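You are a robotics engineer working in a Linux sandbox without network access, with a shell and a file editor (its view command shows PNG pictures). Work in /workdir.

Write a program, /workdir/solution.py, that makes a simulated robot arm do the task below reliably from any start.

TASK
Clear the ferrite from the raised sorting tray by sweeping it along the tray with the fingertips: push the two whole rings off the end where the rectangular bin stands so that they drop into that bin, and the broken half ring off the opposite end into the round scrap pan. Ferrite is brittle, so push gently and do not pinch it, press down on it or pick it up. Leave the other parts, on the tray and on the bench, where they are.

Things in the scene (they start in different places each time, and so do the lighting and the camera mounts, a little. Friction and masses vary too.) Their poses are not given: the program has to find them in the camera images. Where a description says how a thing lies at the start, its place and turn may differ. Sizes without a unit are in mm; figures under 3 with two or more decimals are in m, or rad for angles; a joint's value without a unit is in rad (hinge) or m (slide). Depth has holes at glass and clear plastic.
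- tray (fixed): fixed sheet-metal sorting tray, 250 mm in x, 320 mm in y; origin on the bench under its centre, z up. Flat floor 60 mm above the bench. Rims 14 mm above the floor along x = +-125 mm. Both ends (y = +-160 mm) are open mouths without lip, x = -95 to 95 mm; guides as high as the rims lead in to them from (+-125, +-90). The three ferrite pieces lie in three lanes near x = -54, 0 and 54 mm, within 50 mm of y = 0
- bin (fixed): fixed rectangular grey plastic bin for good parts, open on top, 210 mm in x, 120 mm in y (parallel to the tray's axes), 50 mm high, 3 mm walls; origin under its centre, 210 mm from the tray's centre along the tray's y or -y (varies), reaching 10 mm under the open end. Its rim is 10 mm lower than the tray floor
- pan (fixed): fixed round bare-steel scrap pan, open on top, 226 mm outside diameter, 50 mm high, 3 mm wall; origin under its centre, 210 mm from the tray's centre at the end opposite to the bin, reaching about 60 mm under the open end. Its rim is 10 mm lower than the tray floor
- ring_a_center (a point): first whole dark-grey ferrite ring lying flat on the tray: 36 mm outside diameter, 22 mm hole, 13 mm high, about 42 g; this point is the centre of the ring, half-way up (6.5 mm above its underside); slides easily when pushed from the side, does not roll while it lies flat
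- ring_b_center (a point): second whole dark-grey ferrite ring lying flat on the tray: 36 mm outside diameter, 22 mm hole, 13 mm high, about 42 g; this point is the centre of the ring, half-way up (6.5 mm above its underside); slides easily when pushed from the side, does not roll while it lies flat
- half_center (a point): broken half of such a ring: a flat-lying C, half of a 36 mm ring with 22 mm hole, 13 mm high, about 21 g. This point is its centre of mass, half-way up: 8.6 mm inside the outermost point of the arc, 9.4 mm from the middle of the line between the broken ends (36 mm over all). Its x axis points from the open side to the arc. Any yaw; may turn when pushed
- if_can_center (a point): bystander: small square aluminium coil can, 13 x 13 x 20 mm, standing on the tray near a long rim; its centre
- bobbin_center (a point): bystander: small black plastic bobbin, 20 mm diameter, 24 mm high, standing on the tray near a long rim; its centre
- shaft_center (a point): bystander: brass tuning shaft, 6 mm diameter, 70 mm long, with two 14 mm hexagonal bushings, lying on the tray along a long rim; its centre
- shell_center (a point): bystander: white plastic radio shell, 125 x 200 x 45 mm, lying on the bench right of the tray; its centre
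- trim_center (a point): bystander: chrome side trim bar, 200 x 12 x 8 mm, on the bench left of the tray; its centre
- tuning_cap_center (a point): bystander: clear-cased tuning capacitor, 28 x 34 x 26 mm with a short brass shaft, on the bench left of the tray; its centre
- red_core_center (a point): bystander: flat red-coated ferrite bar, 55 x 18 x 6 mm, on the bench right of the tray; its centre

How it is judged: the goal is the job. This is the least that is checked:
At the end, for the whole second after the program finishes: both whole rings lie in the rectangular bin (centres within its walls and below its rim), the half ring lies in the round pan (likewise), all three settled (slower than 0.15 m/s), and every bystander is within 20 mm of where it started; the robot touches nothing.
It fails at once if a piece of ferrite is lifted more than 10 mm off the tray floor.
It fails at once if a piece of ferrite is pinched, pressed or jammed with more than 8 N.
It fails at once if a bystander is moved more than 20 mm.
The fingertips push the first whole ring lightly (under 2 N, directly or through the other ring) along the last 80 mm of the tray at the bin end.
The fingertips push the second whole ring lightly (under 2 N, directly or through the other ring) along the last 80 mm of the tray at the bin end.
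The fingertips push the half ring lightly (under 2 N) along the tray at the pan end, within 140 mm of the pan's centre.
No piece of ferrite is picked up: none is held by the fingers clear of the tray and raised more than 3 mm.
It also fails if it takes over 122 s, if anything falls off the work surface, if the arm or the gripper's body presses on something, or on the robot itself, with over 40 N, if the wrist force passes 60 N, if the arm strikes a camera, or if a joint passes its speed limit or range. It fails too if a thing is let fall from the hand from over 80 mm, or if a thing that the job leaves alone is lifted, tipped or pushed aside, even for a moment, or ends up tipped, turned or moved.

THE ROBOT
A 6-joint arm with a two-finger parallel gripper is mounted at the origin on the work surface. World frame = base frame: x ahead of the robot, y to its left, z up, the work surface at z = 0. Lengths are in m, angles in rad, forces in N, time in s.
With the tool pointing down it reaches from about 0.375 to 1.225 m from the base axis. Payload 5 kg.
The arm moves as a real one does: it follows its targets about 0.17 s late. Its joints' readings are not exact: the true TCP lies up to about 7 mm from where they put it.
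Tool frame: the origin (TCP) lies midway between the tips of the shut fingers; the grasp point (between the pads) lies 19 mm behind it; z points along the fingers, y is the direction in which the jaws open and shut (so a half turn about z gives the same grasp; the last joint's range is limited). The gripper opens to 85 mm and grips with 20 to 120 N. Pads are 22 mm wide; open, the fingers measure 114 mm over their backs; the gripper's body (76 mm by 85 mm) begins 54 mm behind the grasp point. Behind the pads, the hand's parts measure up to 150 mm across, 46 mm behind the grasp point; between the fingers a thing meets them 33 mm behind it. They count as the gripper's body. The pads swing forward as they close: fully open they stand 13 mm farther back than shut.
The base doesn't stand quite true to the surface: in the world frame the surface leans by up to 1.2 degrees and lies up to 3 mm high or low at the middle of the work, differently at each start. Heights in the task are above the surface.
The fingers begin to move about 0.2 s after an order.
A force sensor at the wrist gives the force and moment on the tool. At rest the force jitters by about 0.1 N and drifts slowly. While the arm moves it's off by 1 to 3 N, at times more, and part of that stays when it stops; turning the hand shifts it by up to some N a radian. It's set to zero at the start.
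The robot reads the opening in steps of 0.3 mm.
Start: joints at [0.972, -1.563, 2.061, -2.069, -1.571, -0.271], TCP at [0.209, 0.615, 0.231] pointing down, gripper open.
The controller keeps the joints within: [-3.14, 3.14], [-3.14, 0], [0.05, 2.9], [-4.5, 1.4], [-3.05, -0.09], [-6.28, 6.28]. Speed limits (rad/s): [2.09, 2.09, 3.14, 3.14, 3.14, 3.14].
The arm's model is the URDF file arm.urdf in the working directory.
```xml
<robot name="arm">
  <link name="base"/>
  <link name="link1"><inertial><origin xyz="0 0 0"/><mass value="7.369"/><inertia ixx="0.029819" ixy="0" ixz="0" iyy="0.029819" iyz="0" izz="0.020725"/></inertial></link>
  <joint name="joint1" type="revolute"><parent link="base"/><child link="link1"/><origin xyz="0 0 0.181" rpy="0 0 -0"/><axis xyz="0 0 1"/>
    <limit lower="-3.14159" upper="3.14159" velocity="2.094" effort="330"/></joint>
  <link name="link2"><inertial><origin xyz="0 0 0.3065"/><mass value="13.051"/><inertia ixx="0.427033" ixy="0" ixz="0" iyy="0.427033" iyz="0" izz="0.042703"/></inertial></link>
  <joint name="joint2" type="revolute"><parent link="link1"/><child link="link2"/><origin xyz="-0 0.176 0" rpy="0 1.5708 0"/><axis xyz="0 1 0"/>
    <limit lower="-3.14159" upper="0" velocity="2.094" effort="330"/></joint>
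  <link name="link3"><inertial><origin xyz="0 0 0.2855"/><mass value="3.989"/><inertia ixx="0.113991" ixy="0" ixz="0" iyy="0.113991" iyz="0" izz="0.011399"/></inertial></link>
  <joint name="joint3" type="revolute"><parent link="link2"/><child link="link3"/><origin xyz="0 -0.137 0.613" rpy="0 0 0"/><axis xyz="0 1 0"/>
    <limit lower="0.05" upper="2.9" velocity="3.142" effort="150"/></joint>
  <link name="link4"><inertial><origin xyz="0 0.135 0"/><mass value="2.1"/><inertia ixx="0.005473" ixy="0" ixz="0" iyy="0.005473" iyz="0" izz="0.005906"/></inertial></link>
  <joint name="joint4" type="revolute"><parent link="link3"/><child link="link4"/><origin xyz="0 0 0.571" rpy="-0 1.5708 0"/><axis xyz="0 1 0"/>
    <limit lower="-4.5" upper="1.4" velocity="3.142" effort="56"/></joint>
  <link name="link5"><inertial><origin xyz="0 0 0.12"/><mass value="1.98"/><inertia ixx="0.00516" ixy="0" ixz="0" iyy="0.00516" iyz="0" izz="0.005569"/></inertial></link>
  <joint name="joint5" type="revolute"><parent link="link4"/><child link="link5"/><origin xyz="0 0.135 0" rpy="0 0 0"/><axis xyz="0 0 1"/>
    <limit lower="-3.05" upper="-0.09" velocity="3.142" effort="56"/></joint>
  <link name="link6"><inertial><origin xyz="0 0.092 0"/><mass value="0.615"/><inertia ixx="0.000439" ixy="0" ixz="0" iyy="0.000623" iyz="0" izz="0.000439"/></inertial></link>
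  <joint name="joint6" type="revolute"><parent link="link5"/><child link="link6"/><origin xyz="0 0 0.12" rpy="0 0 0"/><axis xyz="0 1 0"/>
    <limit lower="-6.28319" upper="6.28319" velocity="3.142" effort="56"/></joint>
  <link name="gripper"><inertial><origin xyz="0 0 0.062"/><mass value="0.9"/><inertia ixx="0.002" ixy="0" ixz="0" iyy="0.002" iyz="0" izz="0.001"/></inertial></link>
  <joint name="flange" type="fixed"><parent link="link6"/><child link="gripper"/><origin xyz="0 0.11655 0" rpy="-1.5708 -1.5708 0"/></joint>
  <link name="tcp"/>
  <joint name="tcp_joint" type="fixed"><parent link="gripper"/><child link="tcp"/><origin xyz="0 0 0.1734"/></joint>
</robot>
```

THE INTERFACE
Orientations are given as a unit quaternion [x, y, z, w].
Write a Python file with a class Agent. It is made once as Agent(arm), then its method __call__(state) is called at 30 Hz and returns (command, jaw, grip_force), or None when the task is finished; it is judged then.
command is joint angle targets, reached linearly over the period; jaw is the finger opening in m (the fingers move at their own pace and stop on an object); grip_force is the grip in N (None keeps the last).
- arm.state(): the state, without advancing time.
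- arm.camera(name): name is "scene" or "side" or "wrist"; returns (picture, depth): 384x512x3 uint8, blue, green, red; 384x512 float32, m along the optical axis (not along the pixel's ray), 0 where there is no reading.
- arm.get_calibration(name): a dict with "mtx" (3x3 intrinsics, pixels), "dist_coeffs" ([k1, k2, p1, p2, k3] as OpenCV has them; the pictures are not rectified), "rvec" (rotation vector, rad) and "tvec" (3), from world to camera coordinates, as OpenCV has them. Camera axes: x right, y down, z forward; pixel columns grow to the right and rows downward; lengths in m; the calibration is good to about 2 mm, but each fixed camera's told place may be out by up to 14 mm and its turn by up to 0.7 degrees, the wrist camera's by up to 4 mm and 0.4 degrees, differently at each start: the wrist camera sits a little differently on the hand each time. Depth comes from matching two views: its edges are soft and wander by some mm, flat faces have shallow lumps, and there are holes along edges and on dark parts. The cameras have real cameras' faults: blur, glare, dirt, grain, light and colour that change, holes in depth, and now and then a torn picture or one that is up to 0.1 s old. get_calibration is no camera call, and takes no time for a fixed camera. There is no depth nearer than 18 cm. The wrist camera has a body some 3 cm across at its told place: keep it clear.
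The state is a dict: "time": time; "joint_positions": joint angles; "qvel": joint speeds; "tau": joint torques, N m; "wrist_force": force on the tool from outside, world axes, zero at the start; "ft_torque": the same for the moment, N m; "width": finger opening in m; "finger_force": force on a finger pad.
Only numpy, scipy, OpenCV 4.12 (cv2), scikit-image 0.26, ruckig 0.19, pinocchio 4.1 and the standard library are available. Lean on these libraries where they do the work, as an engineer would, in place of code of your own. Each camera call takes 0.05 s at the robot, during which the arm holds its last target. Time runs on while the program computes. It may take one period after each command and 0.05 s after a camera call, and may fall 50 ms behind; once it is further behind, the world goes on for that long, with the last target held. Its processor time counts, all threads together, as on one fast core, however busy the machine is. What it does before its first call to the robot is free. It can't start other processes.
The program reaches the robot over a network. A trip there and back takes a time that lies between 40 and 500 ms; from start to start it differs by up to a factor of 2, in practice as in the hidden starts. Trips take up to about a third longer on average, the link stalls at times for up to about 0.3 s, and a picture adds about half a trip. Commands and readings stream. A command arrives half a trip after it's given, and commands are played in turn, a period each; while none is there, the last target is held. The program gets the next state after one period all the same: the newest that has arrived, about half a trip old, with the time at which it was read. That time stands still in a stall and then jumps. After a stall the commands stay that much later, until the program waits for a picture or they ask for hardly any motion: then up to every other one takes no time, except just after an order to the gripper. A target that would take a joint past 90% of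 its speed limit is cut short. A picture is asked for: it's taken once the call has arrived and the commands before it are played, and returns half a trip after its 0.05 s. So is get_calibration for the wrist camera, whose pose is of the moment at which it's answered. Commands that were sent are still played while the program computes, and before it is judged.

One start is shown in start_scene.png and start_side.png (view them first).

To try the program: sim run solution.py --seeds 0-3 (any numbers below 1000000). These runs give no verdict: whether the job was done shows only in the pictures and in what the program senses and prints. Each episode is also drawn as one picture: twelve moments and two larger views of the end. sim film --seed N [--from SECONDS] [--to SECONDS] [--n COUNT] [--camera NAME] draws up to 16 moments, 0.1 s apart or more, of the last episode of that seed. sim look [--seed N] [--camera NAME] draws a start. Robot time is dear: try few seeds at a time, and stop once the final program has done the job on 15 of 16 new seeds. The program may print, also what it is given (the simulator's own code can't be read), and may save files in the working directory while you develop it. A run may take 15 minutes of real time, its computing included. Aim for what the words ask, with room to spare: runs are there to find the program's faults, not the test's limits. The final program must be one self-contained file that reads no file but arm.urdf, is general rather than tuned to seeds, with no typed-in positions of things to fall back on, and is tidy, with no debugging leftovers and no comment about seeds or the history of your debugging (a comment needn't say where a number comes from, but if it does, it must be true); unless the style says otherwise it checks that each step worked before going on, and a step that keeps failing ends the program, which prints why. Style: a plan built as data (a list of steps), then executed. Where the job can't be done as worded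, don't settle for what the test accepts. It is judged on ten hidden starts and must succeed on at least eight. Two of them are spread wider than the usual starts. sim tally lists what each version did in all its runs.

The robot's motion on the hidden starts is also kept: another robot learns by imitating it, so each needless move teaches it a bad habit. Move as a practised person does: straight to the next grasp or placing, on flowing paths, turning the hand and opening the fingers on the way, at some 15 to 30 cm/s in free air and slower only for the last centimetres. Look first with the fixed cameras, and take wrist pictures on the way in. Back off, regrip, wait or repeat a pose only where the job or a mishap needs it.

View /workdir/start_scene.png

View /workdir/start_side.png

```bash
cd /workdir; ls -la; sim --help; cat arm.urdf | head -50; nproc; python3 --version
```

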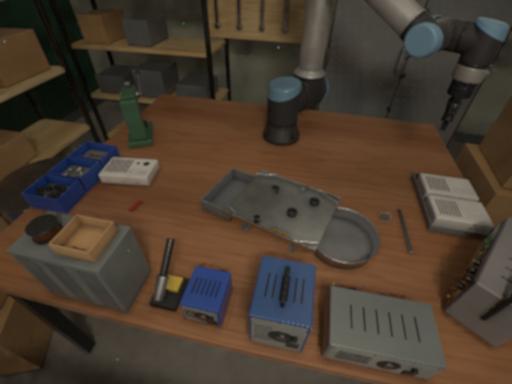

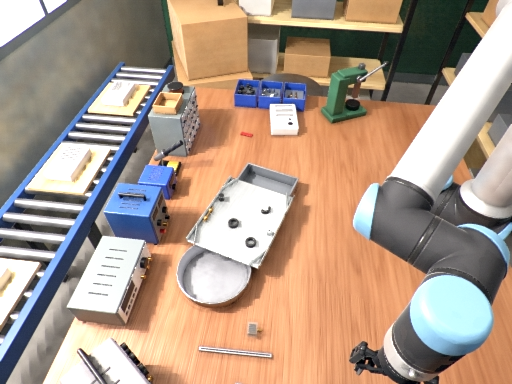

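```text
total 524
drwxr-xr-x  3 agent agent   4096 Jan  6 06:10 .
drwxr-xr-x 23 root  root    4096 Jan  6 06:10 ..
-rw-r--r--  1 agent agent   2861 Jan  1  1970 arm.urdf
drwxr-xr-x  2 agent agent   4096 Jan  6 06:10 pics
-rw-r--r--  1 agent agent 223581 Jan  1  1970 start_scene.png
-rw-r--r--  1 agent agent 291513 Jan  1  1970 start_side.png
usage: sim [-h] {run,look,film,tally} ...

positional arguments:
  {run,look,film,tally}

options:
  -h, --help            show this help message and exit
<robot name="arm">
  <link name="base"/>
  <link name="link1"><inertial><origin xyz="0 0 0"/><mass value="7.369"/><inertia ixx="0.029819" ixy="0" ixz="0" iyy="0.029819" iyz="0" izz="0.020725"/></inertial></link>
  <joint name="joint1" type="revolute"><parent link="base"/><child link="link1"/><origin xyz="0 0 0.181" rpy="0 0 -0"/><axis xyz="0 0 1"/>
    <limit lower="-3.14159" upper="3.14159" velocity="2.094" effort="330"/></joint>
  <link name="link2"><inertial><origin xyz="0 0 0.3065"/><mass value="13.051"/><inertia ixx="0.427033" ixy="0" ixz="0" iyy="0.427033" iyz="0" izz="0.042703"/></inertial></link>
  <joint name="joint2" type="revolute"><parent link="link1"/><child link="link2"/><origin xyz="-0 0.176 0" rpy="0 1.5708 0"/><axis xyz="0 1 0"/>
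    <limit lower="-3.14159" upper="0" velocity="2.094" effort="330"/></joint>
  <link name="link3"><inertial><origin xyz="0 0 0.2855"/><mass value="3.989"/><inertia ixx="0.113991" ixy="0" ixz="0" iyy="0.113991" iyz="0" izz="0.011399"/></inertial></link>
  <joint name="joint3" type="revolute"><parent link="link2"/><child link="link3"/><origin xyz="0 -0.137 0.613" rpy="0 0 0"/><axis xyz="0 1 0"/>
    <limit lower="0.05" upper="2.9" velocity="3.142" effort="150"/></joint>
  <link name="link4"><inertial><origin xyz="0 0.135 0"/><mass value="2.1"/><inertia ixx="0.005473" ixy="0" ixz="0" iyy="0.005473" iyz="0" izz="0.005906"/></inertial></link>
  <joint name="joint4" type="revolute"><parent link="link3"/><child link="link4"/><origin xyz="0 0 0.571" rpy="-0 1.5708 0"/><axis xyz="0 1 0"/>
    <limit lower="-4.5" upper="1.4" velocity="3.142" effort="56"/></joint>
  <link name="link5"><inertial><origin xyz="0 0 0.12"/><mass value="1.98"/><inertia ixx="0.00516" ixy="0" ixz="0" iyy="0.00516" iyz="0" izz="0.005569"/></inertial></link>
  <joint name="joint5" type="revolute"><parent link="link4"/><child link="link5"/><origin xyz="0 0.135 0" rpy="0 0 0"/><axis xyz="0 0 1"/>
    <limit lower="-3.05" upper="-0.09" velocity="3.142" effort="56"/></joint>
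  <link name="link6"><inertial><origin xyz="0 0.092 0"/><mass value="0.615"/><inertia ixx="0.000439" ixy="0" ixz="0" iyy="0.000623" iyz="0" izz="0.000439"/></inertial></link>
  <joint name="joint6" type="revolute"><parent link="link5"/><child link="link6"/><origin xyz="0 0 0.12" rpy="0 0 0"/><axis xyz="0 1 0"/>
    <limit lower="-6.28319" upper="6.28319" velocity="3.142" effort="56"/></joint>
  <link name="gripper"><inertial><origin xyz="0 0 0.062"/><mass value="0.9"/><inertia ixx="0.002" ixy="0" ixz="0" iyy="0.002" iyz="0" izz="0.001"/></inertial></link>
  <joint name="flange" type="fixed"><parent link="link6"/><child link="gripper"/><origin xyz="0 0.11655 0" rpy="-1.5708 -1.5708 0"/></joint>
  <link name="tcp"/>
  <joint name="tcp_joint" type="fixed"><parent link="gripper"/><child link="tcp"/><origin xyz="0 0 0.1734"/></joint>
</robot>4
Python 3.13.15
```

```bash
cd /workdir; ls pics; for c in run look film tally; do sim $c --help; done; sim look --seed 1; sim look --seed 1 --camera wrist; ls pics
```

```text
usage: sim run [-h] [--seeds SEEDS] [--film] program

positional arguments:
  program

options:
  -h, --help     show this help message and exit
  --seeds SEEDS
  --film
usage: sim look [-h] [--seed SEED] [--camera CAMERA]

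options:
  -h, --help       show this help message and exit
  --seed SEED
  --camera CAMERA
usage: sim film [-h] [--seed SEED] [--from START] [--to STOP] [--n N]
                [--camera CAMERA]

options:
  -h, --help       show this help message and exit
  --seed SEED
  --from START
  --to STOP
  --n N
  --camera CAMERA
usage: sim tally [-h] [program]

positional arguments:
  program

options:
  -h, --help  show this help message and exit
picture: /workdir/pics/look_1.png
picture: /workdir/pics/look_2.png
look_1.png
look_2.png
```

View /workdir/pics/look_1.png

View /workdir/pics/look_2.png

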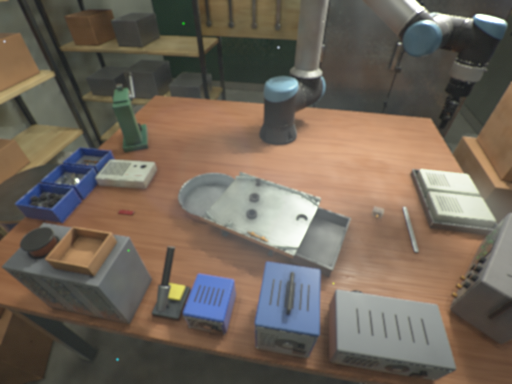

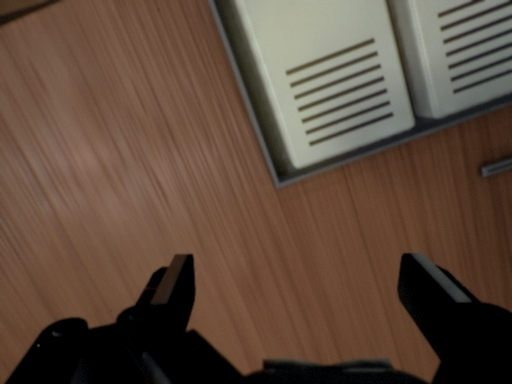

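```bash
cd /workdir; mkdir -p dev data; cat > dev/cap.py <<'E'
import numpy as np, pickle, time, os
class Agent:
    def __init__(s, arm):
        s.arm=arm
        d={}
        d['state']=arm.state()
        print(d['state'])
        for n in ('scene','side','wrist'):
            d[n]=[arm.camera(n) for _ in range(2)]
            d[n+'_cal']=arm.get_calibration(n)
            print(n,d[n+'_cal'],arm.state()['time'])
        k=len(os.listdir('/workdir/data'))
        pickle.dump(d,open(f'/workdir/data/cap_{time.time():.3f}.pkl','wb'))
    def __call__(s,st): return None
E
sim run dev/cap.py --seeds 0-2; ls data
```

```text
seed 0: ran (6.84 s)
  peaks (forces smoothed over 0.04 s; joint_speed as a share of its limit): {'wrist_N': 0.03, 'joint_speed': 0.0}
  printed:
    {'time': 0.0, 'joint_positions': array([ 0.97199873, -1.56330046,  2.06120229, -2.06879953, -1.57080079,
           -0.27100333]), 'qvel': array([ 0.00115099, -0.0006678 , -0.00279051, -0.00120162, -0.00244696,
           -0.00018521]), 'tau': array([ 6.96300238e-03, -4.27399750e+01, -4.11989161e+01, -4.09980855e+00,
           -2.58014217e-02,  3.08291251e-03]), 'wrist_force': array([0., 0., 0.]), 'ft_torque': array([-6.97588499e-05, -9.81529304e-04,  5.93737284e-04]), 'finger_force': 0.0, 'width': 0.08547}
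    scene {'mtx': array([[266.97142857,   0.        , 258.7       ],
           [  0.        , 266.97142857, 196.52857143],
           [  0.        ,   0.        ,   1.        ]]), 'dist_coeffs': array([-0.0309,  0.    ,  0.    ,  0.    ,  0.    ]), 'rvec': array([ 1.56864405,  1.97046101, -0.79328214]), 'tvec': array([ 0.12387245, -0.30440493,  1.3648196 ])} 1.275
    side {'mtx': array([[347.904,   0.   , 258.196],
           [  0.   , 347.456, 191.476],
           [  0.   ,   0.   ,   1.   ]]), 'dist_coeffs': array([-5.412e-02,  6.110e-02, -9.800e-04, -9.000e-05, -2.060e-02]), 'rvec': array([ 0.17127164, -2.89831039,  1.14061154]), 'tvec': array([0.52928414, 0.11325333, 1.21986945])} 3.0333
    wrist {'mtx': array([[345.92,   0.  , 256.3 ],
           [  0.  , 345.76, 191.82],
           [  0.  ,   0.  ,   1.  ]]), 'dist_coeffs': array([-0.028 ,  0.0185,  0.    ,  0.    ,  0.    ]), 'rvec': array([-2.8216274 ,  0.46678313,  0.06618939]), 'tvec': array([0.01934012, 0.58743236, 0.56170435])} 5.3083
seed 1: ran (6.89 s)
  peaks (forces smoothed over 0.04 s; joint_speed as a share of its limit): {'wrist_N': 0.02, 'joint_speed': 0.0}
  printed:
    {'time': 0.0, 'joint_positions': array([ 0.97200012, -1.56329907,  2.0612    , -2.06880097, -1.57080042,
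           -0.27099908]), 'qvel': array([-0.00023007,  0.00050293, -0.0012905 , -0.00117373,  0.00337499,
            0.00172181]), 'tau': array([-9.07332628e-01, -4.13097973e+01, -4.16265043e+01, -4.13801328e+00,
           -3.02392865e-02,  7.17510838e-03]), 'wrist_force': array([0., 0., 0.]), 'ft_torque': array([0.01137648, 0.00758388, 0.00428678]), 'finger_force': 0.0, 'width': 0.08547}
    scene {'mtx': array([[266.97142857,   0.        , 258.7       ],
           [  0.        , 266.97142857, 196.52857143],
           [  0.        ,   0.        ,   1.        ]]), 'dist_coeffs': array([-0.0309,  0.    ,  0.    ,  0.    ,  0.    ]), 'rvec': array([ 1.5909474 ,  1.90775721, -0.81707353]), 'tvec': array([ 0.09732416, -0.31607494,  1.34640955])} 1.325
    side {'mtx': array([[347.904,   0.   , 258.196],
           [  0.   , 347.456, 191.476],
           [  0.   ,   0.   ,   1.   ]]), 'dist_coeffs': array([-5.412e-02,  6.110e-02, -9.800e-04, -9.000e-05, -2.060e-02]), 'rvec': array([ 0.10723549, -2.89625074,  1.15455823]), 'tvec': array([0.53123023, 0.08979214, 1.24619475])} 3.0667
    wrist {'mtx': array([[345.92,   0.  , 256.3 ],
           [  0.  , 345.76, 191.82],
           [  0.  ,   0.  ,   1.  ]]), 'dist_coeffs': array([-0.028 ,  0.0185,  0.    ,  0.    ,  0.    ]), 'rvec': array([-2.82162746,  0.46678302,  0.06618953]), 'tvec': array([0.01933924, 0.58743215, 0.56170497])} 5.3417
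seed 2: ran (5.78 s)
  peaks (forces smoothed over 0.04 s; joint_speed as a share of its limit): {'wrist_N': 0.04, 'joint_speed': 0.0}
  printed:
    {'time': 0.0, 'joint_positions': array([ 0.9720023 , -1.56329899,  2.0612011 , -2.06879968, -1.570802  ,
           -0.2709979 ]), 'qvel': array([-0.0006884 , -0.00112537,  0.00163524,  0.00061318,  0.00099402,
           -0.00164331]), 'tau': array([ 2.20929132e-01, -4.30912334e+01, -4.10983462e+01, -4.09063107e+00,
           -2.19435668e-02, -5.71371956e-03]), 'wrist_force': array([0., 0., 0.]), 'ft_torque': array([-0.00017464,  0.00165275,  0.00124633]), 'finger_force': 0.0, 'width': 0.08547}
    scene {'mtx': array([[266.97142857,   0.        , 258.7       ],
           [  0.        , 266.97142857, 196.52857143],
           [  0.        ,   0.        ,   1.        ]]), 'dist_coeffs': array([-0.0309,  0.    ,  0.    ,  0.    ,  0.    ]), 'rvec': array([ 1.57418127,  1.97613596, -0.81947046]), 'tvec': array([ 0.14140781, -0.32718652,  1.35887163])} 1.1
    side {'mtx': array([[347.904,   0.   , 258.196],
           [  0.   , 347.456, 191.476],
           [  0.   ,   0.   ,   1.   ]]), 'dist_coeffs': array([-5.412e-02,  6.110e-02, -9.800e-04, -9.000e-05, -2.060e-02]), 'rvec': array([ 0.16447909, -2.8780144 ,  1.11781596]), 'tvec': array([0.5577799 , 0.10778707, 1.24820554])} 2.4583
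    wrist {'mtx': array([[345.92,   0.  , 256.3 ],
           [  0.  , 345.76, 191.82],
           [  0.  ,   0.  ,   1.  ]]), 'dist_coeffs': array([-0.028 ,  0.0185,  0.    ,  0.    ,  0.    ]), 'rvec': array([-2.82162745,  0.46678308,  0.06618921]), 'tvec': array([0.01933958, 0.58743195, 0.56170503])} 4.225
3 run
cap_1799215932.927.pkl
cap_1799215934.401.pkl
cap_1799215936.454.pkl
```

```bash
cd /workdir; cat > dev/common.py <<'E'
import numpy as np, cv2, pickle, glob, pinocchio as pin
m=pin.buildModelFromUrdf('/workdir/arm.urdf'); dat=m.createData(); fid=m.getFrameId('tcp')
def fk(q):
    pin.framesForwardKinematics(m,dat,np.array(q)); return dat.oMf[fid].homogeneous.copy()
def pose(cal):
    T=np.eye(4); T[:3,:3]=cv2.Rodrigues(np.array(cal['rvec']))[0]; T[:3,3]=cal['tvec']; return np.linalg.inv(T)
def cloud(dep,cal):
    v,u=np.mgrid[:384,:512]
    r=cv2.undistortPoints(np.stack([u,v],-1).reshape(-1,1,2).astype(np.float32),cal['mtx'],cal['dist_coeffs']).reshape(384,512,2)
    P=np.dstack([r,np.ones((384,512))])*dep[...,None]
    T=pose(cal); return P@T[:3,:3].T+T[:3,3]
def ortho(img,cal,z,x0=0.35,x1=1.05,y0=-.45,y1=.45,res=.0015):
    X,Y=np.meshgrid(np.arange(x0,x1,res),np.arange(y1,y0,-res))
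    p=cv2.projectPoints(np.stack([X,Y,X*0+z],-1).reshape(-1,3),cal['rvec'],cal['tvec'],cal['mtx'],cal['dist_coeffs'])[0].reshape(*X.shape,2).astype(np.float32)
    return cv2.remap(img,p[...,0],p[...,1],cv2.INTER_LINEAR)
E
cat > dev/v1.py <<'E'
from common import *
rows=[]
for f in sorted(glob.glob('../data/cap*')):
    d=pickle.load(open(f,'rb')); row=[]
    print(pose(d['scene_cal'])[:3,3],pose(d['side_cal'])[:3,3])
    print((np.linalg.inv(fk(d['state']['joint_positions']))@pose(d['wrist_cal'])).round(4))
    for n in('scene','side'):
        im,dep=d[n][0]; P=cloud(dep,d[n+'_cal'])
        h=cv2.applyColorMap(np.clip((P[...,2]+.02)/.12*255,0,255).astype(np.uint8),cv2.COLORMAP_TURBO); h[dep==0]=0
        row+=[ortho(im,d[n+'_cal'],.06),ortho(h,d[n+'_cal'],.06)]
    rows.append(np.hstack(row))
print(fk(d['state']['joint_positions']))
cv2.imwrite('../pics/v.png',np.vstack(rows))
E
cd dev; python3 v1.py
```

View /workdir/pics/v.png

```text
[1.19628134 0.12601734 0.7256789 ] [0.45691028 0.82251758 0.99772309]
[[-0.000e+00 -9.597e-01 -2.809e-01  7.150e-02]
 [ 1.000e+00 -2.000e-04  4.000e-04 -1.950e-02]
 [-4.000e-04 -2.809e-01  9.597e-01 -1.428e-01]
 [ 0.000e+00  0.000e+00  0.000e+00  1.000e+00]]
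[1.19979881 0.10513862 0.68674792] [0.47786968 0.82848136 0.96360196]
[[-0.000e+00 -9.597e-01 -2.809e-01  7.150e-02]
 [ 1.000e+00 -2.000e-04  4.000e-04 -1.950e-02]
 [-4.000e-04 -2.809e-01  9.597e-01 -1.428e-01]
 [ 0.000e+00  0.000e+00  0.000e+00  1.000e+00]]
[1.18235679 0.11513905 0.74800714] [0.46244735 0.80329027 0.96016492]
[[-0.000e+00 -9.597e-01 -2.809e-01  7.150e-02]
 [ 1.000e+00 -2.000e-04  4.000e-04 -1.950e-02]
 [-4.000e-04 -2.809e-01  9.597e-01 -1.428e-01]
 [ 0.000e+00  0.000e+00  0.000e+00  1.000e+00]]
[[ 3.21952046e-01  9.46755975e-01  6.01640765e-05  2.09286982e-01]
 [ 9.46755973e-01 -3.21952050e-01  7.39700617e-05  6.15403631e-01]
 [ 8.94015457e-05  3.31458861e-05 -9.99999995e-01  2.31342214e-01]
 [ 0.00000000e+00  0.00000000e+00  0.00000000e+00  1.00000000e+00]]
```

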